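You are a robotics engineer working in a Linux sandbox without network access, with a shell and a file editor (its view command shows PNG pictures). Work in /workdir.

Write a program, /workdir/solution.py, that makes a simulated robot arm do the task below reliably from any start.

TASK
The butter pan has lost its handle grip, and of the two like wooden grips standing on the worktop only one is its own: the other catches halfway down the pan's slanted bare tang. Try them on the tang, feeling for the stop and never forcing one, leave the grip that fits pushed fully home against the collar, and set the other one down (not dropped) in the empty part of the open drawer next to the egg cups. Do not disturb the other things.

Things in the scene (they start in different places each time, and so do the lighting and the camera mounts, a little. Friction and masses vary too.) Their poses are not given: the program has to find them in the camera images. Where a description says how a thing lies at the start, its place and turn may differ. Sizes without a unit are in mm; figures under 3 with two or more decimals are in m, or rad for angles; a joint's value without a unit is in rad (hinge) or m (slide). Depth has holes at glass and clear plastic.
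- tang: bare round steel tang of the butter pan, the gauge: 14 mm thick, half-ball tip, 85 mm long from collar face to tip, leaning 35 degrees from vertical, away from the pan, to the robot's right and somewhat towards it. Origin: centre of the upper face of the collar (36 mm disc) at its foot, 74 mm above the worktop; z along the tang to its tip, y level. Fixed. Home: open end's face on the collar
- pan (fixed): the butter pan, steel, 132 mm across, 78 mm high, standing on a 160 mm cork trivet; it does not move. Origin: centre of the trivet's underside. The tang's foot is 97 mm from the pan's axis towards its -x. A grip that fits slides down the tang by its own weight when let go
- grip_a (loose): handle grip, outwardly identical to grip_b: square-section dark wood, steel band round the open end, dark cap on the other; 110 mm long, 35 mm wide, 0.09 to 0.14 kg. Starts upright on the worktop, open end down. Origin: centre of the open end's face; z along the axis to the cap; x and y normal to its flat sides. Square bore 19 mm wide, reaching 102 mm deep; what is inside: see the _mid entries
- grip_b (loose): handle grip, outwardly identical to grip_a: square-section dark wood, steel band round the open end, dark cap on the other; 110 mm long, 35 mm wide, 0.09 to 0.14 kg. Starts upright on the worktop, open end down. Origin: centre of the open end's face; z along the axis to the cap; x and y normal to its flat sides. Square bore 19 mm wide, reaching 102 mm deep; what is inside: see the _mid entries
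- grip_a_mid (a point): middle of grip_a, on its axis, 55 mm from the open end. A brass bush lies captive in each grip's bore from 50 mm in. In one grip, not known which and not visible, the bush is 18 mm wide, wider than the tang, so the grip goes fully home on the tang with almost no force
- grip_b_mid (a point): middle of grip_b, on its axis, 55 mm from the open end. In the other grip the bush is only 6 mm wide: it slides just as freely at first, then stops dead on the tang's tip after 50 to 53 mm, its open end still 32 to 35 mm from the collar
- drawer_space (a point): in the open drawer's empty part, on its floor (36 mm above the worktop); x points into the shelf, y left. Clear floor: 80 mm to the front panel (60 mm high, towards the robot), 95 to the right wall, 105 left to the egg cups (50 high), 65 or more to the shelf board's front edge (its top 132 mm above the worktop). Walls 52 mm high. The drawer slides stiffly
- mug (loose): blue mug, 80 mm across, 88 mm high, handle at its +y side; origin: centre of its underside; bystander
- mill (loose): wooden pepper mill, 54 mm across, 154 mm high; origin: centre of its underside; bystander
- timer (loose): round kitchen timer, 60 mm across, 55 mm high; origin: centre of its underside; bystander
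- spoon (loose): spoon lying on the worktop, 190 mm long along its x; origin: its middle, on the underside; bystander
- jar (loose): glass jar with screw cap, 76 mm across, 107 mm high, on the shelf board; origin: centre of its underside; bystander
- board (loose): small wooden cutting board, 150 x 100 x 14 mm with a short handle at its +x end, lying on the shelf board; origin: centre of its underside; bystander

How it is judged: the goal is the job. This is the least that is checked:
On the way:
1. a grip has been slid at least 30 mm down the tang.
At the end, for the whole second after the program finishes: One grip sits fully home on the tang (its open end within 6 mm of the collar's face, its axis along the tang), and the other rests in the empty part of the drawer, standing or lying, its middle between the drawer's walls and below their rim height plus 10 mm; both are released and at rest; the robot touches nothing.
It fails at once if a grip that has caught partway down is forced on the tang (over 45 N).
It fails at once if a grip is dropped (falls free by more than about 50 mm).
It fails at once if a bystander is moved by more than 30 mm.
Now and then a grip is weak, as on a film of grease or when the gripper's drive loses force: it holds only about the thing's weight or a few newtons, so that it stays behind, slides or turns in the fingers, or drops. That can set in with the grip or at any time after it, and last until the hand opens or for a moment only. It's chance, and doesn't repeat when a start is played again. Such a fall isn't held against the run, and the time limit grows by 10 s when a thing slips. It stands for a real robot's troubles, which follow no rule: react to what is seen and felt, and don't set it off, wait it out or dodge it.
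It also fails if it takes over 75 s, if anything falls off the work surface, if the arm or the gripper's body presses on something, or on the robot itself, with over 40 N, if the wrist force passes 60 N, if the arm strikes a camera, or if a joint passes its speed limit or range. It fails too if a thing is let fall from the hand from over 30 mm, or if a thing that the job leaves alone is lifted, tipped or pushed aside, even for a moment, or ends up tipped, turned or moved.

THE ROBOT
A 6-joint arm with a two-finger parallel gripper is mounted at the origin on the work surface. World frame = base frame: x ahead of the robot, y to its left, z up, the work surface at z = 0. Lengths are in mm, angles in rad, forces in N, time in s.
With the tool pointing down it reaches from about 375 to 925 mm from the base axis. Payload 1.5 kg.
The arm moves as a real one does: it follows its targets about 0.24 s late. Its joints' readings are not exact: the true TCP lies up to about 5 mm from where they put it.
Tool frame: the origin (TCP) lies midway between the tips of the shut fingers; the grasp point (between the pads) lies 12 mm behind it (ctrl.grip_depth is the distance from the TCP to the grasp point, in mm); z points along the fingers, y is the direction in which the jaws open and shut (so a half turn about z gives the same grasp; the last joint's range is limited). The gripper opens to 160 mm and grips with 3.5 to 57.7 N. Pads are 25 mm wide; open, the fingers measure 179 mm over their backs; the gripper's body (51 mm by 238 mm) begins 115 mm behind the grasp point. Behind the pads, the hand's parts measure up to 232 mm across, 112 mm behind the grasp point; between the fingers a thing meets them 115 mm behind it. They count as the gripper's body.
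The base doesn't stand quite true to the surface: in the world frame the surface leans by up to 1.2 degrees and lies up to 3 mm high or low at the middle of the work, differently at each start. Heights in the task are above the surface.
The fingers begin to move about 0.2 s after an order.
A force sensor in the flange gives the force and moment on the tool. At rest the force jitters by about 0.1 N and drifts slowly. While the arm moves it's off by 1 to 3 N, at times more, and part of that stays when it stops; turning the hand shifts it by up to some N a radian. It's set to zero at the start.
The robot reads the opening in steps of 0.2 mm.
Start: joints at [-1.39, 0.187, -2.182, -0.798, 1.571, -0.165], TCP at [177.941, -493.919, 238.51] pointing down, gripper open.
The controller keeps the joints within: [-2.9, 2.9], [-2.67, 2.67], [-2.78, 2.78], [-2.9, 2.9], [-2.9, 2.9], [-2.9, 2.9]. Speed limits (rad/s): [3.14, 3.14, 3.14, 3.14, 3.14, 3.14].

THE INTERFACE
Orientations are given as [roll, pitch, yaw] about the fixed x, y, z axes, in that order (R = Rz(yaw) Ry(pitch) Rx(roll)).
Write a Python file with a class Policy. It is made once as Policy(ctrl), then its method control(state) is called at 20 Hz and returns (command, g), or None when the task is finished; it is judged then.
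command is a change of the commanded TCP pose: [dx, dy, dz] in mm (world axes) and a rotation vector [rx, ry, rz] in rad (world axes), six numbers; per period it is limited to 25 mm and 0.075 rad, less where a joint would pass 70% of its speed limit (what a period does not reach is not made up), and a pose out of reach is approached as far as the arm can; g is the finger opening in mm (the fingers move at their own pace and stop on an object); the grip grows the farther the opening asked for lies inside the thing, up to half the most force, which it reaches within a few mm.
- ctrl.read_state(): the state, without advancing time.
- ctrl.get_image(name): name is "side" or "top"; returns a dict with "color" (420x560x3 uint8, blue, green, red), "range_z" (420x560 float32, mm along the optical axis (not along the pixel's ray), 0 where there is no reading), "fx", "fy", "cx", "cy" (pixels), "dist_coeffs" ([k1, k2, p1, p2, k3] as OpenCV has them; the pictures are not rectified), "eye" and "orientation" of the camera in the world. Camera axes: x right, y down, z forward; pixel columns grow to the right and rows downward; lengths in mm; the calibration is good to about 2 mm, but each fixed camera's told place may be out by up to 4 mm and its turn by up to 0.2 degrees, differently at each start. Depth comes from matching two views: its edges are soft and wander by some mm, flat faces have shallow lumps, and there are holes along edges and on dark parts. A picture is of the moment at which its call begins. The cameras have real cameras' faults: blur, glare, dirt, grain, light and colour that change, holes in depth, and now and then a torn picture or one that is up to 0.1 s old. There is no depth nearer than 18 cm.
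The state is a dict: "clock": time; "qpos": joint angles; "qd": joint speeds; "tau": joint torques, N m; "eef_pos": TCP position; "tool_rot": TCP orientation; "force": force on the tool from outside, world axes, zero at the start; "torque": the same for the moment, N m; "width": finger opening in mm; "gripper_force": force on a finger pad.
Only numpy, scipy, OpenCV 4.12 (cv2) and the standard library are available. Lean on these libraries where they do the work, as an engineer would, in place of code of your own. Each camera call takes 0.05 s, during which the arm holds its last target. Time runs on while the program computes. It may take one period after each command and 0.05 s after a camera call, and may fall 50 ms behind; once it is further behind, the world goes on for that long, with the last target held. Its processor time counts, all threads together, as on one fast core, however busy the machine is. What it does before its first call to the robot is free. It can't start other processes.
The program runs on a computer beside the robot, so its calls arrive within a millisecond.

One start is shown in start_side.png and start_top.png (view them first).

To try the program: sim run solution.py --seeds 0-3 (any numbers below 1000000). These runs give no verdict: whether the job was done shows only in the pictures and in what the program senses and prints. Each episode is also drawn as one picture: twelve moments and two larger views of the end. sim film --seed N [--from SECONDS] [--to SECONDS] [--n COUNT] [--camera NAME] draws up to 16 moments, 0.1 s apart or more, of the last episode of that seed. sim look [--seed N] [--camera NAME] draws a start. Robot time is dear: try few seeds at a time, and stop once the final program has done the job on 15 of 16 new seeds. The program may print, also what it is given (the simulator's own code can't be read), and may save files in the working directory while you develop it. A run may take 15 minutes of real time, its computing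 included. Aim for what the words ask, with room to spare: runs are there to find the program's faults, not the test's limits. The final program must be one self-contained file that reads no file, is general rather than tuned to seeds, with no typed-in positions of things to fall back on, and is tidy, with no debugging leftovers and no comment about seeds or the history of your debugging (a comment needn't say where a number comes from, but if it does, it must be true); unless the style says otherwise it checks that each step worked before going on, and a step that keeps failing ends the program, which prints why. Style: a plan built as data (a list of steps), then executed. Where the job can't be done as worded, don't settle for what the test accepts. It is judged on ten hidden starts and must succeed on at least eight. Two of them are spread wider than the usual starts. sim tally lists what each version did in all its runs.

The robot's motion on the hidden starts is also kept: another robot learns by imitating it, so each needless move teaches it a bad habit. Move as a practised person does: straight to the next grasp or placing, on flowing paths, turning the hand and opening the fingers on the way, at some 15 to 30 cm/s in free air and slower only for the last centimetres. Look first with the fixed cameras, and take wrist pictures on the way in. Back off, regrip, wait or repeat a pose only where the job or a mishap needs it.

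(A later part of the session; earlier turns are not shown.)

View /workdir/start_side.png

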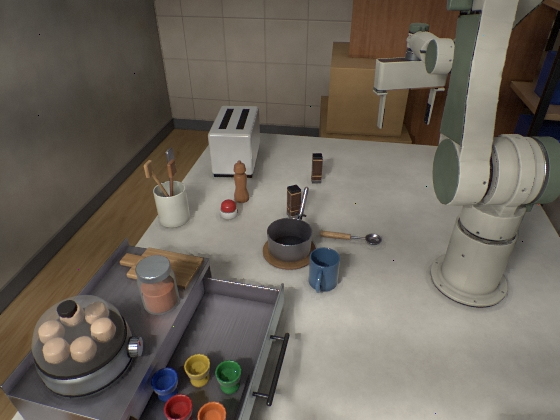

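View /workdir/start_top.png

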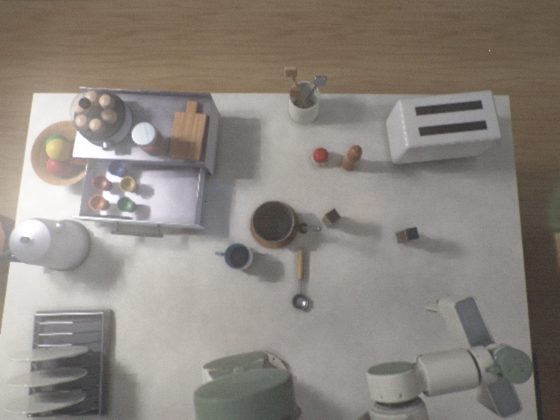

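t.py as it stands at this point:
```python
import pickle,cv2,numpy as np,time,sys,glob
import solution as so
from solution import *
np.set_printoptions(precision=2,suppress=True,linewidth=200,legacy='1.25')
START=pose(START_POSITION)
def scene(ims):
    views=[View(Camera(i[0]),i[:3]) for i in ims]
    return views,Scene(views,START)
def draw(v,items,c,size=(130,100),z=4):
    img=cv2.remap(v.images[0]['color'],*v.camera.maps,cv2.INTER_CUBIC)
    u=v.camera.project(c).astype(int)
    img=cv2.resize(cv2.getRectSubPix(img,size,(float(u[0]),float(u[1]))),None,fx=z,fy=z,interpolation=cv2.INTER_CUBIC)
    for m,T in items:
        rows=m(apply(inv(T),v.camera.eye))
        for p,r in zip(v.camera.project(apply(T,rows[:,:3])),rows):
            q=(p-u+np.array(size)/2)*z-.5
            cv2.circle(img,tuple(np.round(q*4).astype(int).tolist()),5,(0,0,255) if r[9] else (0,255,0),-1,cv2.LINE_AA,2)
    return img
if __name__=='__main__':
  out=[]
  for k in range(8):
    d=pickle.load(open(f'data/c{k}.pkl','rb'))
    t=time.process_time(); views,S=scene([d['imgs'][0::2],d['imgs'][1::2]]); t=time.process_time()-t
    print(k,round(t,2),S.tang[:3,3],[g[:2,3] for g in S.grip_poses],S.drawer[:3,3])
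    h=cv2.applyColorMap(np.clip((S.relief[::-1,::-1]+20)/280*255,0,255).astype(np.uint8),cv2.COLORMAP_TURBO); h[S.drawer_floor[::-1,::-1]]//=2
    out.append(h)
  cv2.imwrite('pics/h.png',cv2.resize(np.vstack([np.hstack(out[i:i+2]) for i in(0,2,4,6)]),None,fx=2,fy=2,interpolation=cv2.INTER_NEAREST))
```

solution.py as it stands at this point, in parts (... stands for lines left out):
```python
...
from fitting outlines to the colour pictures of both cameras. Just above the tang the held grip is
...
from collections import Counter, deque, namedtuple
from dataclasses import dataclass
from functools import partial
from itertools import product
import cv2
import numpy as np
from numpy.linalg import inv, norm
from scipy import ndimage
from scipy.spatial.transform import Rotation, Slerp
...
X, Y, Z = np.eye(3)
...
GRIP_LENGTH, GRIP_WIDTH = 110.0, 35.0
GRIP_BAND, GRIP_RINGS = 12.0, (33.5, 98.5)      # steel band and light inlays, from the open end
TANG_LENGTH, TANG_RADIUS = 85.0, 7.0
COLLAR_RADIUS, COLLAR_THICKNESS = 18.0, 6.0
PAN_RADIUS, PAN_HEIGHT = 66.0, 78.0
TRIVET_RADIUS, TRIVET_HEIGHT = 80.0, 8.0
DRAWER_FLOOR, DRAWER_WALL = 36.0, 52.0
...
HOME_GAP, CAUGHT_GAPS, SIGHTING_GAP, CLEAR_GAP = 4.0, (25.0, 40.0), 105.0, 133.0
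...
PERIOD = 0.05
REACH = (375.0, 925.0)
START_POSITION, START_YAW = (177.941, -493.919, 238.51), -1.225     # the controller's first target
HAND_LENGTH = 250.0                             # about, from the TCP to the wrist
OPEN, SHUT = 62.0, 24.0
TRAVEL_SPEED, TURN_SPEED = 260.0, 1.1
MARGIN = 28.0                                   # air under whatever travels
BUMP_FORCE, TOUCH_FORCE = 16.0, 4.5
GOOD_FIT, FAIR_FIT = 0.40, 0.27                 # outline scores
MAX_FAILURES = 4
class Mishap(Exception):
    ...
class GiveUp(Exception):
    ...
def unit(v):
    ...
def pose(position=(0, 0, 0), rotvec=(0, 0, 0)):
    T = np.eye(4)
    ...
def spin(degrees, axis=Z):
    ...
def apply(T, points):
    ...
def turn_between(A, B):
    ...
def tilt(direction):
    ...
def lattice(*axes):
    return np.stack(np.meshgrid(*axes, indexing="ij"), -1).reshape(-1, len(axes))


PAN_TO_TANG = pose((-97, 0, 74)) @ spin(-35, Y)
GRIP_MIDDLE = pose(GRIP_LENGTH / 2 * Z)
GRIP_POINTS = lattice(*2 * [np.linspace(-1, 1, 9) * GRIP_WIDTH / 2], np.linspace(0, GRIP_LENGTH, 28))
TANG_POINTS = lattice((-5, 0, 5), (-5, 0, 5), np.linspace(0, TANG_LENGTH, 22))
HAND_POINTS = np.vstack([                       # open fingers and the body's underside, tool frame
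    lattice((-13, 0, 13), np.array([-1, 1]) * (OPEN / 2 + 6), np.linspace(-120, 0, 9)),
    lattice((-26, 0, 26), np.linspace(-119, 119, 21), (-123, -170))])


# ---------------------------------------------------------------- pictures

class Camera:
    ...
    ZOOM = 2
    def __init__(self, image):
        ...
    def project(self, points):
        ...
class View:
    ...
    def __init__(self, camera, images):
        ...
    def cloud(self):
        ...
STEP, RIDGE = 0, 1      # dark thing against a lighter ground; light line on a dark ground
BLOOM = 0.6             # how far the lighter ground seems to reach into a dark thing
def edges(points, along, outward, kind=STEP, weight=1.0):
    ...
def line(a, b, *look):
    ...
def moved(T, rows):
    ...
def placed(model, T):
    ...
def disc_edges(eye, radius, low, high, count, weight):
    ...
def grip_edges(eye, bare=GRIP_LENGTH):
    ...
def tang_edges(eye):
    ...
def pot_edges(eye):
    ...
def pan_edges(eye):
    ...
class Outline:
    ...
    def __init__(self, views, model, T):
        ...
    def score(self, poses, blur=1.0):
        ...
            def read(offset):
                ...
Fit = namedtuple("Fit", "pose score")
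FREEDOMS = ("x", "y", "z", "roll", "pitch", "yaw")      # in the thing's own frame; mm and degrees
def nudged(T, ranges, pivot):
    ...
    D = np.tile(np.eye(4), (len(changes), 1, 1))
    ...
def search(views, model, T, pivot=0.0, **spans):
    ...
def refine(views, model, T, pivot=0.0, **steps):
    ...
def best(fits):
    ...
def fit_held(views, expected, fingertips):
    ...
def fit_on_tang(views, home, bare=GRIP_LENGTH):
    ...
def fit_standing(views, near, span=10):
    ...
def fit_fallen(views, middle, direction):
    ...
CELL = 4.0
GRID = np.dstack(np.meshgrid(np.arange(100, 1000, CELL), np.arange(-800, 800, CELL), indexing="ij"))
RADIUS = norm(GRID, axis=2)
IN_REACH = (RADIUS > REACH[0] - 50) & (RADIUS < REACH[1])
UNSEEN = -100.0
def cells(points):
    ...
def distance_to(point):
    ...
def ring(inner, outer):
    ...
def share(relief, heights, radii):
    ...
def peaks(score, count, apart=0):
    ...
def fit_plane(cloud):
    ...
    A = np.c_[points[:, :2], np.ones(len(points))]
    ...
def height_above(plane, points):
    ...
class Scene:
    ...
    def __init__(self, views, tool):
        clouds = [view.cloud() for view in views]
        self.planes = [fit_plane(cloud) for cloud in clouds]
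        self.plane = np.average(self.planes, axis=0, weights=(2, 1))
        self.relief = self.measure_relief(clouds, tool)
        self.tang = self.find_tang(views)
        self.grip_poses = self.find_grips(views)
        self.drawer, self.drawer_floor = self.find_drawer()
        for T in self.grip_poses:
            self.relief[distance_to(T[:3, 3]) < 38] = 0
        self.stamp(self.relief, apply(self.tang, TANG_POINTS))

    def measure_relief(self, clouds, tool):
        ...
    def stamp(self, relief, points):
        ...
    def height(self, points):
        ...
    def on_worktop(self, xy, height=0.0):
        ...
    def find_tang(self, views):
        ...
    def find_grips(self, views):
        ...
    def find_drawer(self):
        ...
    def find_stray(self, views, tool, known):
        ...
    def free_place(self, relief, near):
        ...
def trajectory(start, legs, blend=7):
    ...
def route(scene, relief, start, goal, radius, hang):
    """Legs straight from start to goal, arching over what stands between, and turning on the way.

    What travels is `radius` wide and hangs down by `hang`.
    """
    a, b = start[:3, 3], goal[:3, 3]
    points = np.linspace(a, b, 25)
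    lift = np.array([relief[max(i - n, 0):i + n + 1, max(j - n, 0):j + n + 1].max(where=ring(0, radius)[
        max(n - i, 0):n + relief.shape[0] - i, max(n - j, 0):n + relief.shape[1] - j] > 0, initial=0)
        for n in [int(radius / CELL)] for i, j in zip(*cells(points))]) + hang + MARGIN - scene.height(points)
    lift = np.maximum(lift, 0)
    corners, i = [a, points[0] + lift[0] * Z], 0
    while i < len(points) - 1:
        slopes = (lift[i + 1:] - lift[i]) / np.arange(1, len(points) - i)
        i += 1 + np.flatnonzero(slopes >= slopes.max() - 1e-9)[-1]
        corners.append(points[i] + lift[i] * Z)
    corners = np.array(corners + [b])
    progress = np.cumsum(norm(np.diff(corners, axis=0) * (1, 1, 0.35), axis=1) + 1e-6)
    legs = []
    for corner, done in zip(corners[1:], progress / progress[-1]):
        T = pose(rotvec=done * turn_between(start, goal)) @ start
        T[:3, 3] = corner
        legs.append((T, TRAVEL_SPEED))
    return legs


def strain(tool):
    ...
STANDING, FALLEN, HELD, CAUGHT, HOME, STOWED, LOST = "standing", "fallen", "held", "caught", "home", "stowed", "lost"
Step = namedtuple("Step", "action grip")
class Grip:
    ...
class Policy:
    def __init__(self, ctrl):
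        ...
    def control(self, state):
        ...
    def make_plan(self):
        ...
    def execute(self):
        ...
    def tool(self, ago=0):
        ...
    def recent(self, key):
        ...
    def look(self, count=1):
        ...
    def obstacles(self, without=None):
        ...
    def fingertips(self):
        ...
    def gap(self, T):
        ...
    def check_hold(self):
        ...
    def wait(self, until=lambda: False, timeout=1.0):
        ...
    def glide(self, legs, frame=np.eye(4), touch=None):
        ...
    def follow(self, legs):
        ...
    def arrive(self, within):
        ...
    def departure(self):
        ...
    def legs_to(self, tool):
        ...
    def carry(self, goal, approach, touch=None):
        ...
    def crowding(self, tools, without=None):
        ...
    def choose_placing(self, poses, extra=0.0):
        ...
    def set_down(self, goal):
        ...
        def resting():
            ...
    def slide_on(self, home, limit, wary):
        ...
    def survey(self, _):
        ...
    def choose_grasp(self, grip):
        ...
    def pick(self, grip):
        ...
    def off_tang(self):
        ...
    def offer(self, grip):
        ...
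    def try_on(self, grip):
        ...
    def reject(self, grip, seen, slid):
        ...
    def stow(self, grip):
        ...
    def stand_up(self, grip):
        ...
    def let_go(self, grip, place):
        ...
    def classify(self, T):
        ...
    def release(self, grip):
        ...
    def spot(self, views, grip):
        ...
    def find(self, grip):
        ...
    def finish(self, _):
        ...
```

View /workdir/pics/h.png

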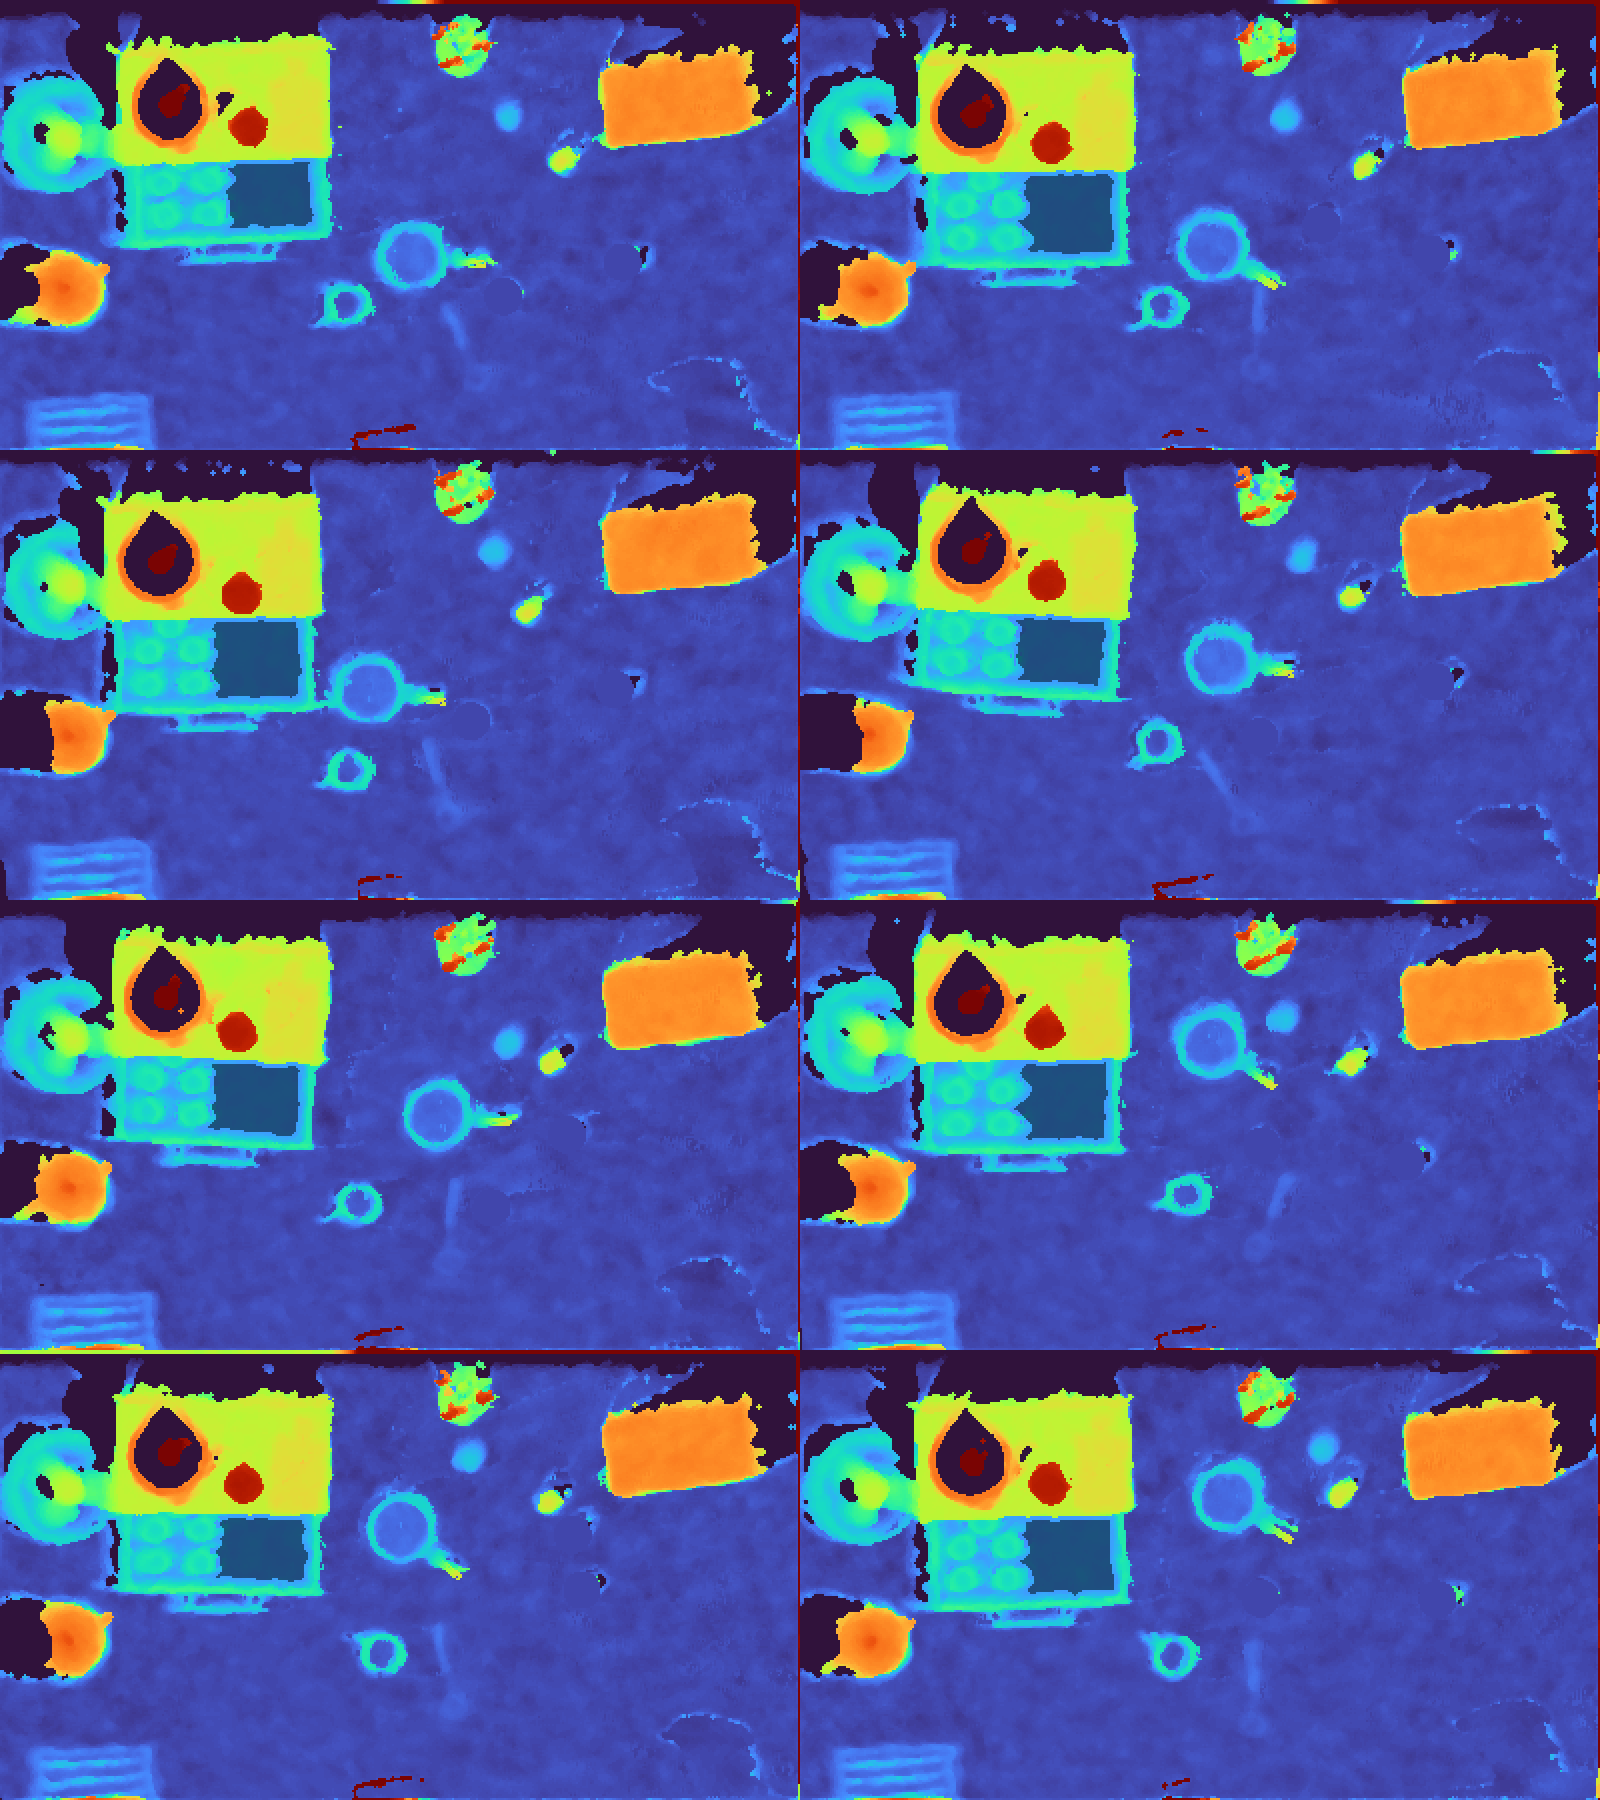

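```bash
cd /workdir; python3 - <<'E'
s=open('solution.py').read()
a=s.index("    lift = np.array([relief[max"); b=s.index("    corners, i = ")
s=s[:a]+"""    around = np.argwhere(ring(0, radius)) * CELL - radius
    below = relief[cells(points[:, None, :2] + around)].max(1)
    lift = np.maximum(below + hang + MARGIN - scene.height(points), 0)
"""+s[b:]
s=s.replace("""            self.relief[distance_to(T[:3, 3]) < 38] = 0
        self.stamp(self.relief, apply(self.tang, TANG_POINTS))
""","""            behind = T[:2, 3] + 18 * unit(T[:2, 3] - views[1].camera.eye[:2])       # depth smears along the rays
            self.relief[(np.minimum(distance_to(T[:3, 3]), distance_to(behind)) < 37) & (self.relief < 125)] = 0
        self.stamp(self.relief, apply(self.tang, TANG_POINTS))
        self.stamp(self.relief, apply(self.tang @ inv(PAN_TO_TANG), RIM_POINTS))
""")
s=s.replace("HAND_POINTS = np","RIM_POINTS = np.array([apply(spin(a), PAN_RADIUS * X + PAN_HEIGHT * Z) for a in range(0, 360, 3)])\nHAND_POINTS = np")
s=s.replace("else 85\n","else 84\n")
open('solution.py','w').write(s)
E
cat > dev.sh <<'E'
cat solution.py devtail.py $2 > dev.py; sim run dev.py --seeds $1
E
sh dev.sh 0-3
```

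```text
seed 0: ran (28.53 s, 0.28 s of it while the program computed)
  peaks (forces smoothed over 0.04 s; joint_speed as a share of its limit): {'wrist_N': 11.67, 'joint_speed': 0.44}
  printed:
    0.6 s: found the tang, both grips and the drawer
       held [ 0.   0.6 -6.7] 0.4 0.47
       slide t=8.8 F=12.4 lat=0.6 [ 0.4  2.2 29.9]
       ontang 2 [-0.2  2.  30.1] 0.49
    8.9 s: the near grip catches 30 mm from the collar
       down t=13.9 [ 1.   0.3 -5.4]
       held [ 0.5 -0.9 -4.5] -0.0 0.53
       slide t=25.8 F=4.4 lat=1.0 [-0.2  0.4 -7.7]
       ontang 2 [-0.4 -0.2 -2.1] 0.46
       spot the near grip stowed 0.55 [2.2 1.4 5.4]
       ontang 2 [ 0.  -0.9 -2. ] 0.5
       ontang 1 [ 1.8 -0.4 -1.9] 0.59
       spot the far grip home 0.59 [-0.4 -0.3 -2.6]
    27.1 s: done
       data/r355_852.pkl
seed 1: ran (39.56 s, 0.96 s of it while the program computed)
  peaks (forces smoothed over 0.04 s; joint_speed as a share of its limit): {'wrist_N': 33.11, 'joint_speed': 0.59}
  printed:
    0.7 s: found the tang, both grips and the drawer
       held [ 3.4 -4.4 -7.2] 0.6 0.47
       slide t=8.4 F=16.7 lat=0.7 [ 1.9  0.3 30.9]
       ontang 2 [ 0.9  2.6 30.5] 0.48
    8.6 s: the near grip catches 30 mm from the collar
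    9.3 s: stow failed: bumped into something
       down t=13.7 [ 2.4  0.1 -5.5]
       held [ 5.  -2.  -5.9] 0.2 0.56
       slide t=25.2 F=11.4 lat=0.4 [ 1.3  2.2 -1.9]
       ontang 2 [-0.6  1.  -1.5] 0.51
       spot the near grip stowed 0.07 [4.8 9.3 5.4]
    26.5 s: finish failed: the near grip is not seen where it was put
       spot the near grip lost 0.08 [4.7 9.1 5.4]
    30.1 s: find failed: the near grip is not to be seen
       spot the near grip lost 0.07 [4.7 9.4 5.4]
    32.2 s: the near grip is standing
    35.4 s: pick failed: bumped into something
    36.5 s: pick failed: bumped into something
    37.5 s: pick failed: bumped into something
    Giving up: pick failed: bumped into something
       data/r367_876.pkl
seed 2: ran (27.11 s, 0.26 s of it while the program computed)
  peaks (forces smoothed over 0.04 s; joint_speed as a share of its limit): {'wrist_N': 13.48, 'joint_speed': 0.54}
  printed:
    0.6 s: found the tang, both grips and the drawer
       WEAK force 5.1 8.200325109064579 34.94500000000001
       held [ 4.   5.  -6.6] -0.6 0.43
       slide t=8.4 F=13.5 lat=0.8 [ 0.2  2.3 30.7]
       ontang 2 [-0.5  2.2 30.8] 0.42
    8.6 s: the near grip catches 31 mm from the collar
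       down t=13.1 [ 1.1  0.3 -3.5]
       held [ 2.9  3.5 -2.7] 0.4 0.52
       slide t=24.4 F=15.2 lat=2.2 [-0.4  2.3 -1.2]
       ontang 2 [-1.2  1.9 -1.4] 0.44
       spot the near grip stowed 0.47 [ 3.3 -1.7  3.5]
       ontang 2 [-0.7  1.1 -1.1] 0.45
       ontang 1 [-4.5  0.1 -1.2] 0.52
       spot the far grip home 0.52 [0.7 4.3 1.6]
    25.7 s: done
       data/r347_867.pkl
seed 3: ran (27.39 s, 0.34 s of it while the program computed)
  peaks (forces smoothed over 0.04 s; joint_speed as a share of its limit): {'wrist_N': 19.42, 'joint_speed': 0.26}
  printed:
    0.6 s: found the tang, both grips and the drawer
       held [-0.2  0.1 -1.5] 0.1 0.55
       slide t=8.6 F=10.5 lat=0.1 [ 0.1  2.  31.4]
       ontang 2 [-0.1  0.9 31. ] 0.55
    8.7 s: the near grip catches 31 mm from the collar
       down t=13.2 [1.1 0.3 0.8]
       held [-0.5 -0.9 -1.6] -0.1 0.57
       slide t=24.6 F=22.6 lat=0.1 [ 0.9  2.6 -1.4]
       ontang 2 [ 0.2  1.6 -1.4] 0.48
       spot the near grip stowed 0.52 [-0.5  1.  -0.8]
       ontang 2 [ 0.5  0.3 -1.4] 0.48
       ontang 1 [-4.1 -2.4 -1.1] 0.58
       spot the far grip home 0.58 [-0.   4.7  1.5]
    25.9 s: done
       data/r319_879.pkl
seed 0 drawn, picture: /workdir/pics/film_15_0.png
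seed 1 drawn, picture: /workdir/pics/film_15_1.png
seed 2 drawn, picture: /workdir/pics/film_15_2.png
seed 3 drawn, picture: /workdir/pics/film_15_3.png
4 run
```

View /workdir/pics/film_15_1.png

```bash
cd /workdir; cat > lg.py <<'E'
from t import *
d=pickle.load(open(sys.argv[1],'rb')); views,S=scene(d['pics'][0][1])
a,b=float(sys.argv[2]),float(sys.argv[3]); n=int(sys.argv[4]) if len(sys.argv)>4 else 1
H=S.tang if len(sys.argv)<6 else np.eye(4)
for st,cmd,ih,op in [l for l in d['log'] if a<=l[0]['clock']<=b][::n]:
    T=pose(st['eef_pos'],Rotation.from_euler('xyz',st['tool_rot']).as_rotvec()); F=np.eye(4) if ih is None else ih
    print(f"{st['clock']:.2f}",'H' if ih is not None else '-',(inv(H)@cmd@F)[:3,3].round(1),(inv(H)@T@F)[:3,3].round(1),(H[:3,:3].T@st['force']).round(1),H[:3,:3].T@st['torque'],round(st['width'],1),round(st['gripper_force'],1),op)
E
python3 lg.py data/r367_876.pkl 7.6 10.6;echo; python3 lg.py data/r367_876.pkl 12.4 14.6 1 w; echo; python3 lg.py data/r355_852.pkl 24.6 26; echo;python3 lg.py data/r347_867.pkl 4.2 8 2 w
```

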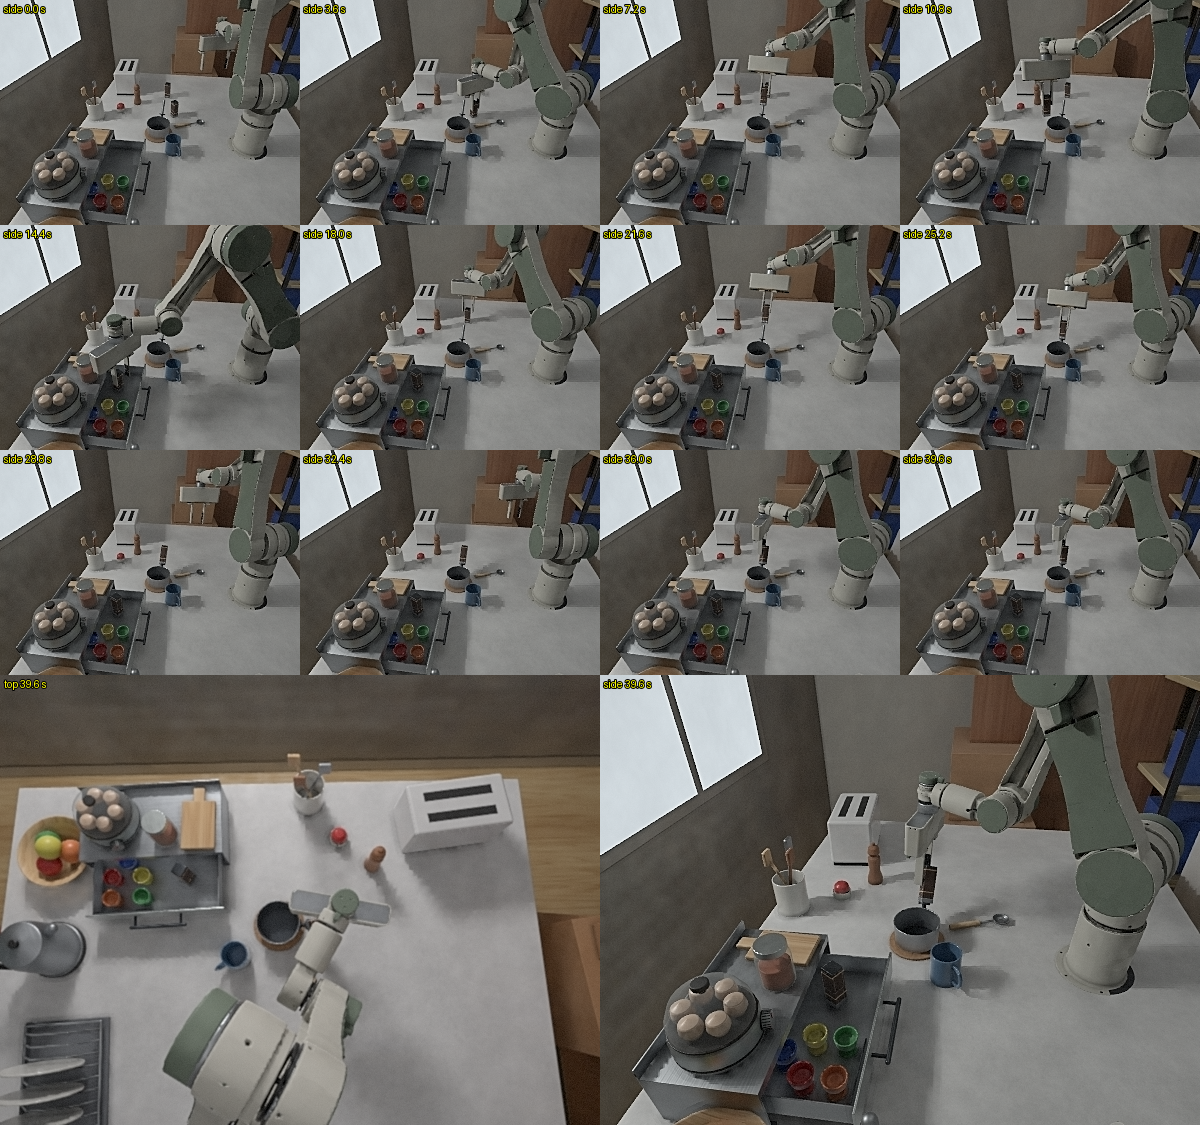

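```text
7.61 H [ 0.   0.1 35. ] [-0.1 -0.  38.7] [-3.2  2.  -2.3] [ 0.15  0.87 -0.  ] 34.9 28.8 24.0
7.66 H [ 0.   0.1 34.3] [-0.1 -0.  37.9] [-3.4  2.3 -1.7] [0.14 0.87 0.01] 34.9 28.8 24.0
7.71 H [ 0.   0.1 33.6] [-0.1 -0.  37.1] [-3.1  1.4 -2.1] [0.14 0.87 0.01] 34.9 28.8 24.0
7.76 H [ 0.   0.1 32.9] [-0.1 -0.  36.4] [-3.5  1.4 -1.6] [ 0.14  0.87 -0.  ] 34.9 28.8 24.0
7.81 H [ 0.   0.1 32.2] [-0.1 -0.  35.7] [-3.1  1.4 -2.1] [0.12 0.88 0.  ] 34.9 28.8 24.0
7.86 H [ 0.   0.1 31.5] [-0.  -0.  34.9] [-3.6  1.4 -2. ] [ 0.11  0.87 -0.01] 34.9 28.8 24.0
7.91 H [ 0.   0.1 30.8] [-0.  -0.  34.2] [-3.6  1.3 -2.1] [0.1  0.88 0.  ] 34.9 28.8 24.0
7.96 H [ 0.   0.1 30.1] [-0.  -0.  33.5] [-3.8  1.3 -2. ] [0.08 0.87 0.01] 34.9 28.8 24.0
8.01 H [ 0.   0.1 29.4] [-0.  -0.  32.8] [-3.2  1.5 -1.7] [0.1  0.86 0.  ] 34.9 28.8 24.0
8.06 H [ 0.   0.1 28.7] [-0.1 -0.1 32.1] [-2.8  2.  -1.7] [0.09 0.88 0.  ] 34.9 28.8 24.0
8.11 H [ 0.   0.1 28. ] [-0.  -0.1 31.4] [-3.2  1.5 -1.4] [0.12 0.85 0.  ] 34.9 28.8 24.0
8.16 H [ 0.   0.1 27.3] [-0.5 -0.1 31.2] [-2.   3.   1.8] [ 0.64  0.63 -0.03] 34.9 28.8 24.0
8.21 H [ 0.   0.2 26.6] [-1.  -0.2 31.1] [-1.   5.7  5.9] [ 1.21  0.4  -0.06] 34.9 28.8 24.0
8.26 H [-1.  -0.2 31.6] [-1.6 -0.2 31. ] [-0.3  7.7 10. ] [ 1.78  0.17 -0.09] 34.9 28.9 24.0
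8.31 H [-1.  -0.2 31.6] [-1.9 -0.3 30.9] [ 1.8 10.1 14.4] [ 2.46 -0.31 -0.12] 34.9 28.9 24.0
8.36 H [-1.  -0.2 31.6] [-1.9 -0.3 30.9] [ 1.1  9.4 13.7] [ 2.37 -0.3  -0.11] 34.9 28.9 24.0
8.41 H [-1.  -0.2 31.6] [-1.9 -0.3 30.9] [ 1.2  9.3 12.5] [ 2.2  -0.22 -0.11] 34.9 28.9 24.0
8.56 H [-1.  -0.2 31.6] [-1.7 -0.1 31. ] [-2.1  5.9  6.4] [ 1.23  0.54 -0.05] 34.9 28.8 24.0
8.61 H [-1.  -0.2 31.8] [-1.6 -0.1 31. ] [-1.9  5.4  5.6] [ 1.12  0.63 -0.04] 34.9 28.8 24.0
8.66 H [-1.  -0.2 33. ] [-1.6 -0.1 31.1] [-2.4  5.3  5.1] [ 1.04  0.69 -0.05] 34.9 28.8 24.0
8.71 H [-1.  -0.2 35.6] [-1.6 -0.1 31.1] [-2.9  4.7  4.6] [ 0.92  0.77 -0.04] 34.9 28.8 24.0
8.76 H [-1.  -0.2 40. ] [-1.3 -0.1 31.1] [-2.7  3.8  3.2] [ 0.7   0.82 -0.02] 34.9 28.8 24.0
8.81 H [-1.  -0.2 45.8] [-0.5 -0.  31.2] [-2.9  1.7 -0.5] [ 0.15  0.87 -0.  ] 34.9 28.8 24.0
8.86 H [-1.  -0.2 52.6] [ 0.4  0.5 31.8] [-3.2  1.3 -2.8] [-0.04  0.83  0.01] 34.9 28.8 24.0
8.91 H [-1.  -0.2 59.6] [ 0.6  1.1 33.8] [-3.9  1.9 -4.1] [0.   0.83 0.01] 34.9 28.8 24.0
8.96 H [ 0.6  1.1 33.8] [ 0.3  1.1 37.7] [-3.4  2.1 -4.2] [0.02 0.85 0.  ] 34.9 28.8 24.0
9.01 H [ 0.5  1.1 33.7] [-0.3  0.2 43.3] [-4.   2.3 -3.4] [0.1  0.83 0.01] 34.9 28.8 24.0
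9.06 H [ 0.2  0.9 33.4] [-2.  -0.2 47.2] [0.6 9.2 3.4] [ 2.37 -0.27 -0.11] 34.9 28.9 24.0
9.11 H [-0.2  0.7 32.8] [-1.5 -0.  45.3] [-3.8  3.9 -1.1] [ 0.8   0.93 -0.03] 34.9 28.8 24.0
9.16 H [-0.8  0.4 32.1] [-0.8 -0.  42.5] [-3.4  2.4 -1.9] [ 0.26  0.88 -0.01] 34.9 28.8 24.0
9.21 H [-1.2  0.1 31.5] [-0.6 -0.  40. ] [-3.1  1.9 -1.6] [0.16 0.88 0.  ] 34.9 28.8 24.0
9.26 H [-1.5 -0.1 31.2] [-0.4  0.  37.6] [-2.7  1.3 -2.8] [-0.02  0.82 -0.  ] 34.9 28.8 24.0
9.31 H [-1.6 -0.1 31.1] [-0.6  0.1 36. ] [-3.1  1.4 -3.1] [0.   0.86 0.  ] 34.9 28.8 24.0
9.36 H [-1.3 -0.1 31.5] [-0.8 -0.  34.8] [-3.6  1.8 -2.2] [0.1  0.87 0.  ] 34.9 28.8 24.0
9.41 H [-0.2 -0.  33.2] [-1.  -0.  33.8] [-3.   1.8 -2.5] [ 0.1   0.86 -0.  ] 34.9 28.8 24.0
9.46 H [ 2.5  0.1 37.2] [-1.1 -0.  33.2] [-3.9  1.4 -2.7] [0.07 0.88 0.  ] 34.9 28.8 24.0
9.51 H [ 7.   0.4 43.9] [-1.  0. 33.] [-3.7  1.5 -2.3] [0.04 0.88 0.01] 34.9 28.8 24.0
9.56 H [13.   0.7 52.8] [-0.6  0.1 33.3] [-3.8  0.1 -2.3] [-0.1   0.93  0.01] 34.9 28.8 24.0
9.61 H [19.9  1.1 63.1] [ 0.9  1.5 34.2] [-4.1  1.7 -3.5] [0.01 0.96 0.01] 34.9 28.8 24.0
9.66 H [27.   1.5 73.6] [ 3.   3.1 37.1] [-8.   0.4 -4.6] [-0.23  1.93  0.05] 34.9 28.8 24.0
9.71 H [34.4  1.7 83. ] [ 3.   5.2 43.7] [-14.9   1.4  -5. ] [-0.09  3.8   0.06] 34.9 28.8 24.0
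9.76 H [42.   1.5 89.9] [ 6.8  4.8 51.7] [-13.8   2.   -3.2] [0.14 3.44 0.03] 34.9 28.8 24.0
9.81 H [50.2  0.6 92.7] [13.4  3.7 60.1] [-10.3   0.8  -2.4] [0.09 2.89 0.03] 34.9 28.8 24.0
9.86 H [59.  -1.  91.2] [19.7  2.6 69.2] [-9.9  1.3 -1.7] [0.08 2.63 0.04] 34.9 28.8 24.0
9.91 H [68.1 -3.1 86.3] [28.3  0.1 77.4] [-4.3  1.9 -0.8] [0.02 0.82 0.02] 34.9 28.8 24.0
9.96 H [77.4 -5.5 79.4] [36.9 -1.6 83.2] [-3.6  1.3 -1.2] [-0.    0.81  0.03] 34.9 28.8 24.0
10.01 H [86.4 -8.1 71.6] [44.4 -2.4 86.9] [-4.2  1.4 -0. ] [0.05 0.92 0.02] 34.9 28.8 24.0
10.06 H [ 95.1 -10.7  63.5] [52.8 -3.8 87.4] [-3.3  0.6 -0.3] [-0.04  0.84  0.02] 34.9 28.8 24.0
10.11 H [103.4 -13.3  55. ] [62.  -5.2 85.1] [-2.6  1.1 -0.3] [-0.04  0.76  0.02] 34.9 28.8 24.0
10.16 H [111.6 -15.9  46.3] [70.8 -7.  81.1] [-3.5  1.1 -0.2] [-0.04  0.78  0.04] 34.9 28.8 24.0
10.21 H [119.7 -18.6  37.5] [79.8 -9.  75.3] [-3.   0.4 -0.3] [-0.06  0.72  0.04] 34.9 28.8 24.0
10.26 H [127.9 -21.3  28.8] [ 88.5 -11.   68.4] [-2.3 -0.3 -0.6] [-0.07  0.69  0.05] 34.9 28.8 24.0
10.31 H [136.  -24.   20.1] [ 97.  -13.1  60.8] [-3.  -0.6 -1.2] [-0.08  0.68  0.05] 34.9 28.8 24.0
10.36 H [144.1 -26.8  11.4] [105.5 -15.4  52.7] [-2.5 -0.6 -1.6] [-0.1   0.64  0.07] 34.9 28.8 24.0
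10.41 H [152.2 -29.5   2.7] [113.8 -17.8  44.6] [-2.9 -0.1 -2. ] [-0.1   0.63  0.06] 34.9 28.8 24.0
10.46 H [160.3 -32.3  -6. ] [122.2 -20.5  36.5] [-2.1 -0.2 -1.7] [-0.09  0.59  0.06] 34.9 28.8 24.0
10.51 H [168.4 -35.2 -14.6] [130.5 -23.4  28.2] [-3.  -1.2 -1.6] [-0.12  0.56  0.08] 34.9 28.8 24.0
10.56 H [176.5 -38.  -23.3] [138.6 -26.   19.7] [-3.4 -0.3 -2.1] [-0.11  0.56  0.08] 34.9 28.8 24.0

12.41 H [608.3 256.8  43.2] [608.9 256.   54.2] [ 1.1  2.4 -0.7] [ 0.06 -0.    0.04] 34.9 28.8 24.0
12.46 H [608.3 256.8  42. ] [608.7 256.1  51.8] [ 1.2  2.6 -0.8] [0.05 0.   0.04] 34.9 28.8 24.0
12.51 H [608.3 256.8  41. ] [608.6 256.1  49.5] [ 1.3  2.8 -0.5] [ 0.07 -0.01  0.04] 34.9 28.8 24.0
12.56 H [608.3 256.8  40.2] [608.4 256.1  47.4] [ 1.8  2.5 -1.3] [0.06 0.01 0.05] 34.9 28.8 24.0
12.61 H [608.3 256.8  39.4] [608.4 256.2  45.7] [ 1.4  3.  -1.1] [0.06 0.   0.05] 34.9 28.8 24.0
12.66 H [608.3 256.8  38.6] [608.3 256.2  44.2] [ 0.9  2.7 -1. ] [0.06 0.01 0.04] 34.9 28.8 24.0
12.71 H [608.3 256.8  37.8] [608.4 256.2  43. ] [ 1.5  2.4 -0.6] [0.06 0.01 0.04] 34.9 28.8 24.0
12.76 H [608.3 256.8  37. ] [608.5 256.3  42. ] [ 0.9  2.8 -0.9] [0.07 0.01 0.04] 34.9 28.8 24.0
12.81 H [608.3 256.8  36.2] [608.5 256.3  41.1] [ 1.2  2.9 -1.3] [ 0.06 -0.    0.05] 34.9 28.8 24.0
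12.86 H [608.3 256.8  35.4] [608.6 256.3  40.3] [ 1.2  2.7 -1.1] [ 0.06 -0.    0.05] 34.9 28.8 24.0
12.91 H [608.3 256.8  34.6] [608.6 256.3  39.4] [ 1.7  2.6 -1.5] [ 0.07 -0.    0.04] 34.9 28.8 24.0
12.96 H [608.3 256.8  33.8] [608.5 256.3  38.5] [ 1.7  2.6 -1. ] [0.06 0.   0.05] 34.9 28.8 24.0
13.01 H [608.3 256.8  33. ] [608.5 256.3  37.7] [ 1.4  1.9 -1. ] [0.05 0.01 0.05] 34.9 28.8 24.0
13.06 H [608.3 256.8  32.2] [608.5 256.3  36.8] [ 1.2  2.4 -1.1] [0.05 0.01 0.05] 34.9 28.8 24.0
13.11 H [608.3 256.8  31.4] [608.5 256.3  36. ] [ 1.4  2.8 -1. ] [0.07 0.   0.05] 34.9 28.8 24.0
13.16 H [608.3 256.8  30.6] [608.4 256.3  35.1] [ 1.   2.3 -1.2] [0.06 0.01 0.04] 34.9 28.8 24.0
13.21 H [608.3 256.8  29.8] [608.4 256.3  34.3] [ 1.2  2.5 -0.5] [ 0.07 -0.01  0.03] 34.9 28.8 24.0
13.26 H [608.3 256.8  29. ] [608.4 256.3  33.5] [ 1.5  3.  -1.2] [ 0.06 -0.    0.04] 34.9 28.8 24.0
13.31 H [608.3 256.8  28.2] [608.4 256.3  32.6] [ 1.8  2.8 -1.1] [0.06 0.   0.05] 34.9 28.8 24.0
13.36 H [608.3 256.8  27.4] [608.4 256.3  31.8] [ 1.7  2.5 -1. ] [0.07 0.01 0.04] 34.9 28.8 24.0
13.41 H [608.3 256.8  26.6] [608.4 256.3  31. ] [ 1.4  2.2 -1.3] [0.06 0.01 0.04] 34.9 28.8 24.0
13.46 H [608.3 256.8  25.8] [608.4 256.3  30.2] [ 1.9  2.7 -0.9] [ 0.06 -0.01  0.06] 34.9 28.8 24.0
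13.51 H [608.3 256.8  25. ] [608.4 256.3  29.4] [ 1.4  2.9 -0.5] [ 0.06 -0.01  0.05] 34.9 28.8 24.0
13.56 H [608.3 256.8  24.2] [608.4 256.3  28.6] [ 1.6  2.6 -0.9] [0.07 0.02 0.05] 34.9 28.8 24.0
13.61 H [608.3 256.8  23.4] [609.1 256.5  28.5] [1.4 2.4 1. ] [0.01 0.11 0.03] 34.9 28.8 24.0
13.66 H [608.3 256.8  22.6] [609.9 256.7  28.4] [0.4 2.4 5.2] [-0.07  0.35  0.03] 34.9 28.9 24.0
13.71 H [609.9 256.7  28.4] [610.7 256.9  28.3] [-0.5  2.3  7.8] [-0.14  0.5   0.03] 34.9 28.9 24.0
13.76 H [609.9 256.7  28.4] [611.4 257.1  28.3] [-0.8  2.4 10.7] [-0.18  0.61  0.02] 34.9 28.9 62.0
13.81 H [609.9 256.7  28.4] [611.6 257.2  28.3] [0.5 2.6 8.1] [-0.04  0.28  0.03] 34.9 28.9 62.0
13.86 H [609.9 256.7  28.4] [611.5 257.2  28.3] [1.7 3.4 5.3] [ 0.08 -0.05  0.05] 34.9 28.8 62.0
13.91 H [609.9 256.7  28.4] [611.3 257.1  28.4] [2.5 2.9 2.6] [ 0.14 -0.28  0.06] 34.9 28.8 62.0
13.96 H [609.9 256.7  28.4] [610.  256.6  27.7] [1.  2.8 0.2] [ 0.03 -0.    0.05] 39.3 0.0 62.0
14.01 H [609.9 256.7  28.4] [608.9 256.4  27.1] [ 1.5  2.5 -0.8] [0.05 0.01 0.04] 47.5 0.0 62.0
14.06 - [610.4 263.3  99.7] [609.6 263.   98.4] [ 1.7  2.7 -0.5] [0.05 0.01 0.06] 56.2 0.0 62.0
14.11 - [610.4 263.3 101.1] [610.  263.1  99. ] [1.8 2.4 0.4] [ 0.06 -0.03  0.04] 60.0 0.0 62.0
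14.16 - [610.5 263.3 104.3] [610.  263.1  99.3] [1.6 2.8 0.2] [ 0.05 -0.01  0.05] 61.2 0.0 62.0
14.21 - [610.5 263.3 109.6] [609.7 263.1  99.5] [ 1.7  2.8 -0.2] [ 0.07 -0.02  0.05] 61.7 0.0 62.0
14.26 - [610.5 263.3 116.7] [609.4 262.9 100. ] [ 1.5  2.2 -0.4] [ 0.05 -0.02  0.05] 61.9 0.0 62.0
14.31 - [610.5 263.4 124.9] [608.8 262.7 101.3] [ 1.6  2.6 -0.9] [ 0.05 -0.01  0.05] 61.9 0.0 62.0
14.36 - [610.5 263.4 133.4] [608.4 262.6 104. ] [ 0.7  2.5 -1.5] [0.06 0.02 0.04] 61.9 0.0 62.0
14.41 - [610.6 263.4 141.9] [608.5 262.6 108.6] [ 1.2  3.1 -1.6] [0.06 0.   0.05] 61.9 0.0 62.0
14.46 - [610.6 263.4 150.4] [609.1 262.8 115. ] [ 1.2  3.3 -1.8] [ 0.06 -0.    0.05] 61.9 0.0 62.0
14.51 - [610.4 262.5 158.7] [609.9 263.1 122.6] [ 1.7  3.3 -1.3] [ 0.07 -0.02  0.04] 61.9 0.0 62.0
14.56 - [609.9 259.8 166. ] [610.5 263.3 130.6] [ 1.5  3.4 -0.7] [ 0.08 -0.03  0.04] 61.9 0.0 62.0

24.63 H [ 0.  -0.  -0.3] [-0.  -0.1  2.6] [ 0.1 -2.2  1.7] [-0.12  0.88  0.02] 34.9 27.6 24.0
24.68 H [ 0.  -0.  -0.9] [-0.  -0.1  2. ] [ 0.4 -2.   2. ] [-0.12  0.88  0.01] 34.9 27.6 24.0
24.73 H [ 0.  -0.  -1.5] [-0.  -0.1  1.4] [-0.  -1.6  2.4] [-0.11  0.89  0.02] 34.9 27.6 24.0
24.78 H [-0.  -0.  -2.1] [-0.  -0.1  0.8] [ 0.1 -1.6  2. ] [-0.1   0.88  0.02] 34.9 27.6 24.0
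24.83 H [ 0.  -0.  -2.7] [-0.  -0.   0.2] [ 0.2 -2.1  2. ] [-0.11  0.89  0.01] 34.9 27.6 24.0
24.88 H [ 0.  -0.  -3.3] [-0.  -0.  -0.4] [ 0.3 -2.3  2.2] [-0.1   0.89  0.02] 34.9 27.6 24.0
24.93 H [ 0.  -0.  -3.9] [-0.  -0.  -1.1] [ 0.2 -2.1  1.8] [-0.11  0.89  0.02] 34.9 27.6 24.0
24.98 H [ 0.  -0.  -4.5] [-0.  -0.  -1.7] [-0.1 -2.5  2.2] [-0.12  0.89  0.02] 34.9 27.6 24.0
25.03 H [ 0.  -0.  -5.1] [-0.  -0.  -2.3] [-0.  -2.7  1.9] [-0.12  0.91  0.01] 34.9 27.6 24.0
25.08 H [ 0.  -0.  -5.7] [-0.2 -0.3 -2.5] [ 0.  -1.8  3.1] [-0.01  0.85  0.01] 34.9 27.6 24.0
25.13 H [ 0.  -0.  -6.3] [-0.4 -0.8 -2.5] [ 0.1 -1.9  5.5] [0.08 0.82 0.01] 34.9 27.6 24.0
25.18 H [ 0.   0.  -6.9] [-0.4 -1.  -2.9] [ 0.1 -1.6  5.7] [0.09 0.79 0.02] 34.9 27.6 24.0
25.23 H [ 0.   0.  -7.4] [-0.2 -1.  -3.7] [-0.1 -2.3  5.8] [-0.03  0.77  0.02] 34.9 27.6 24.0
25.28 H [ 0.   0.  -7.8] [ 0.  -0.9 -4.4] [ 0.2 -2.3  6.1] [-0.13  0.76  0.02] 34.9 27.6 24.0
25.33 H [ 0.  0. -8.] [ 0.1 -0.9 -5.1] [ 0.5 -2.3  5.4] [-0.19  0.75  0.01] 34.9 27.6 24.0
25.38 H [ 0.  0. -8.] [ 0.2 -0.9 -5.8] [ 0.3 -2.9  5.3] [-0.29  0.74  0.02] 34.9 27.6 24.0
25.43 H [ 0.  0. -8.] [ 0.2 -0.9 -6.3] [ 0.8 -3.3  5.7] [-0.35  0.74  0.02] 34.9 27.6 24.0
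25.48 H [ 0.1 -0.  -8. ] [ 0.2 -0.8 -6.8] [ 0.7 -3.2  5.8] [-0.37  0.76  0.03] 34.9 27.6 24.0
25.53 H [ 0.1 -0.  -8. ] [ 0.2 -0.7 -7.1] [ 0.7 -2.9  6. ] [-0.39  0.77  0.03] 34.9 27.6 24.0
25.58 H [ 0.1 -0.1 -8. ] [ 0.2 -0.6 -7.4] [ 0.4 -3.7  5.4] [-0.39  0.78  0.03] 34.9 27.6 24.0
25.63 H [ 0.1 -0.1 -8. ] [ 0.2 -0.5 -7.5] [ 0.4 -3.3  6. ] [-0.41  0.77  0.03] 34.9 27.6 24.0
25.68 H [ 0.2 -0.5 -7. ] [ 0.3 -0.5 -7.6] [ 0.5 -3.2  5.5] [-0.41  0.77  0.03] 34.9 27.6 24.0
25.73 H [ 0.2 -0.5 -7. ] [ 0.3 -0.5 -7.7] [ 0.7 -3.3  6.4] [-0.41  0.78  0.03] 34.9 27.6 24.0
25.78 H [ 0.2 -0.5 -7. ] [ 0.2 -0.4 -7.7] [ 0.9 -3.4  5.8] [-0.39  0.77  0.02] 34.9 27.6 24.0
25.83 H [ 0.2 -0.5 -7. ] [ 0.2 -0.4 -7.7] [ 0.5 -3.4  6.1] [-0.38  0.76  0.03] 34.9 27.6 24.0
25.98 H [ 0.2 -0.5 -7. ] [ 0.2 -0.4 -7.7] [ 0.8 -3.3  5.9] [-0.43  0.8   0.03] 34.9 27.6 24.0

4.21 H [ 455.2 -142.    54. ] [ 452.3 -142.7   10.3] [-0.5  0.7 -2. ] [0.02 0.01 0.  ] 34.9 28.8 24.0
4.31 H [ 455.9 -138.2   79.6] [ 452.  -141.1   25.6] [ 0.1  0.4 -2.4] [ 0.04 -0.    0.01] 34.9 28.8 24.0
4.41 H [ 456.9 -134.1  106.3] [ 452.6 -138.9   45.2] [-0.9  0.5 -2.4] [-0.    0.01  0.01] 34.9 28.8 24.0
4.51 H [ 458.2 -130.   133.2] [ 454.  -136.8   68.5] [-1.3  0.4 -1.1] [-0.12 -0.02  0.  ] 34.9 28.8 24.0
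4.61 H [ 461.  -126.   157.1] [ 455.5 -134.    93.8] [ 0.2 -1.3 -1.2] [-0.25 -0.02  0.01] 34.9 28.8 24.0
4.71 H [ 468.5 -122.2  171.1] [ 457.1 -130.6  119.5] [-0.3 -0.9 -0.5] [-0.34  0.02  0.01] 34.9 28.8 24.0
4.81 H [ 479.4 -118.4  175.9] [ 460.8 -126.9  142.7] [ 0.   0.7 -1.3] [-0.44  0.05  0.02] 34.9 28.8 24.0
4.91 H [ 487.8 -114.   175.1] [ 466.9 -122.9  159. ] [-0.7 -0.9 -1.3] [-0.57  0.04  0.01] 34.9 28.8 24.0
5.01 H [ 491.  -108.3  168.9] [ 474.6 -119.3  167.7] [-0.1 -1.6 -2. ] [-0.71  0.03 -0.02] 34.9 28.8 24.0
5.11 H [ 491.9 -102.9  161.4] [ 481.1 -115.3  169.5] [-0.1 -2.3 -1.9] [-0.78  0.06 -0.02] 34.9 8.2 24.0
5.21 H [ 492.3 -100.2  157.6] [ 484.9 -109.7  166.3] [-0.8 -2.  -2.2] [-0.91  0.09  0.  ] 34.9 28.8 24.0
5.31 H [492.4 -99.7 156.9] [ 487.4 -104.9  161.9] [-0.7 -0.6 -3. ] [-0.94  0.12  0.02] 34.9 28.9 24.0
5.41 H [492.4 -99.7 156.9] [ 489.6 -101.8  159.1] [-0.6  0.2 -2. ] [-0.87  0.11  0.01] 34.9 28.9 24.0
5.51 H [492.4 -99.7 156.9] [ 490.9 -100.4  157.8] [-1.1 -0.7 -2.1] [-0.88  0.11  0.02] 34.9 28.9 24.0
5.71 H [492.4 -99.7 156.9] [ 492.2 -100.   157.4] [-0.3 -0.9 -1.6] [-0.88  0.12  0.01] 34.9 28.9 24.0
5.81 H [496.3 -98.9 149.1] [ 496.7 -100.1  149.8] [-0.7 -0.7 -1.7] [-0.88  0.12  0.01] 34.9 28.9 24.0
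5.91 H [494.7 -94.9 147.4] [496.7 -99.9 149.7] [-0.3 -0.7 -1.6] [-0.9   0.12  0.01] 34.9 28.9 24.0
6.01 H [493.7 -91.4 145.2] [496.4 -98.7 149.1] [-0.4 -0.9 -1.5] [-0.9   0.1  -0.01] 34.9 28.8 24.0
6.11 H [493.9 -89.5 142.8] [494.9 -95.6 147.4] [-0.4 -0.6 -2.2] [-0.9   0.14  0.02] 34.9 28.9 24.0
6.21 H [494.1 -87.8 140.3] [494.1 -92.7 145.6] [-0.4 -0.8 -2. ] [-0.88  0.13  0.03] 34.9 28.9 24.0
6.31 H [494.4 -86.1 137.9] [494.1 -90.6 143.5] [-0.3 -0.9 -2.4] [-0.89  0.13  0.02] 34.9 28.9 24.0
6.41 H [494.6 -84.3 135.4] [494.2 -88.6 141.1] [-0.5 -1.  -2.4] [-0.9   0.13  0.02] 34.9 28.9 24.0
6.51 H [494.9 -82.1 132.4] [494.4 -86.8 138.7] [-0.9 -1.  -1.8] [-0.9   0.13  0.01] 34.9 28.9 24.0
6.61 H [495.4 -79.2 128.3] [494.7 -85.  136.2] [-0.6 -0.9 -2.6] [-0.9   0.12  0.01] 34.9 28.8 24.0
6.71 H [495.8 -76.  123.8] [495.4 -82.7 133.3] [ 0.4 -0.7 -2.1] [-0.74  0.09  0.02] 34.9 28.8 24.0
6.81 H [496.3 -72.8 119.4] [495.6 -79.8 129.5] [ 0.5 -0.6 -0.9] [-0.68  0.1   0.02] 34.9 28.8 24.0
6.91 H [496.7 -69.6 114.9] [495.9 -76.8 125.2] [-0.7  0.  -1.4] [-0.66  0.1   0.01] 34.9 28.9 24.0
7.01 H [497.2 -66.3 110.5] [496.3 -73.7 120.8] [-0.1 -0.3 -1.1] [-0.63  0.1   0.02] 34.9 28.9 24.0
7.11 H [497.6 -63.6 106.7] [496.8 -70.6 116.4] [-0.2 -0.1 -1. ] [-0.64  0.08  0.  ] 34.9 28.8 24.0
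7.21 H [497.8 -62.2 104.9] [497.1 -67.5 112. ] [-0.5 -0.  -1.2] [-0.65  0.1   0.01] 34.9 28.9 24.0
7.31 H [497.9 -61.4 103.7] [497.2 -64.8 108.3] [-0.3 -0.  -1.4] [-0.69  0.09  0.02] 34.9 28.9 24.0
7.41 H [498.  -60.6 102.6] [497.5 -63.2 106. ] [-0.6  0.1 -1.4] [-0.73  0.11  0.01] 34.9 28.8 24.0
7.51 H [498.2 -59.8 101.5] [498.  -62.2 104.6] [-0.3 -0.3 -2.1] [-0.73  0.09  0.02] 34.9 28.9 24.0
7.61 H [498.3 -58.9 100.4] [498.2 -61.3 103.3] [-0.  -0.4 -1.2] [-0.76  0.1   0.02] 34.9 28.8 24.0
7.71 H [498.4 -58.1  99.2] [498.2 -60.4 102.1] [-0.7 -0.6 -2.3] [-0.78  0.1   0.01] 34.9 28.8 24.0
7.81 H [498.5 -57.3  98.1] [498.3 -59.5 100.8] [-0.6 -0.6 -2.2] [-0.81  0.1   0.01] 34.9 28.8 24.0
7.91 H [498.6 -56.5  97. ] [498.4 -58.6  99.6] [-0.5 -0.7 -2.1] [-0.85  0.12  0.02] 34.9 28.8 24.0
```

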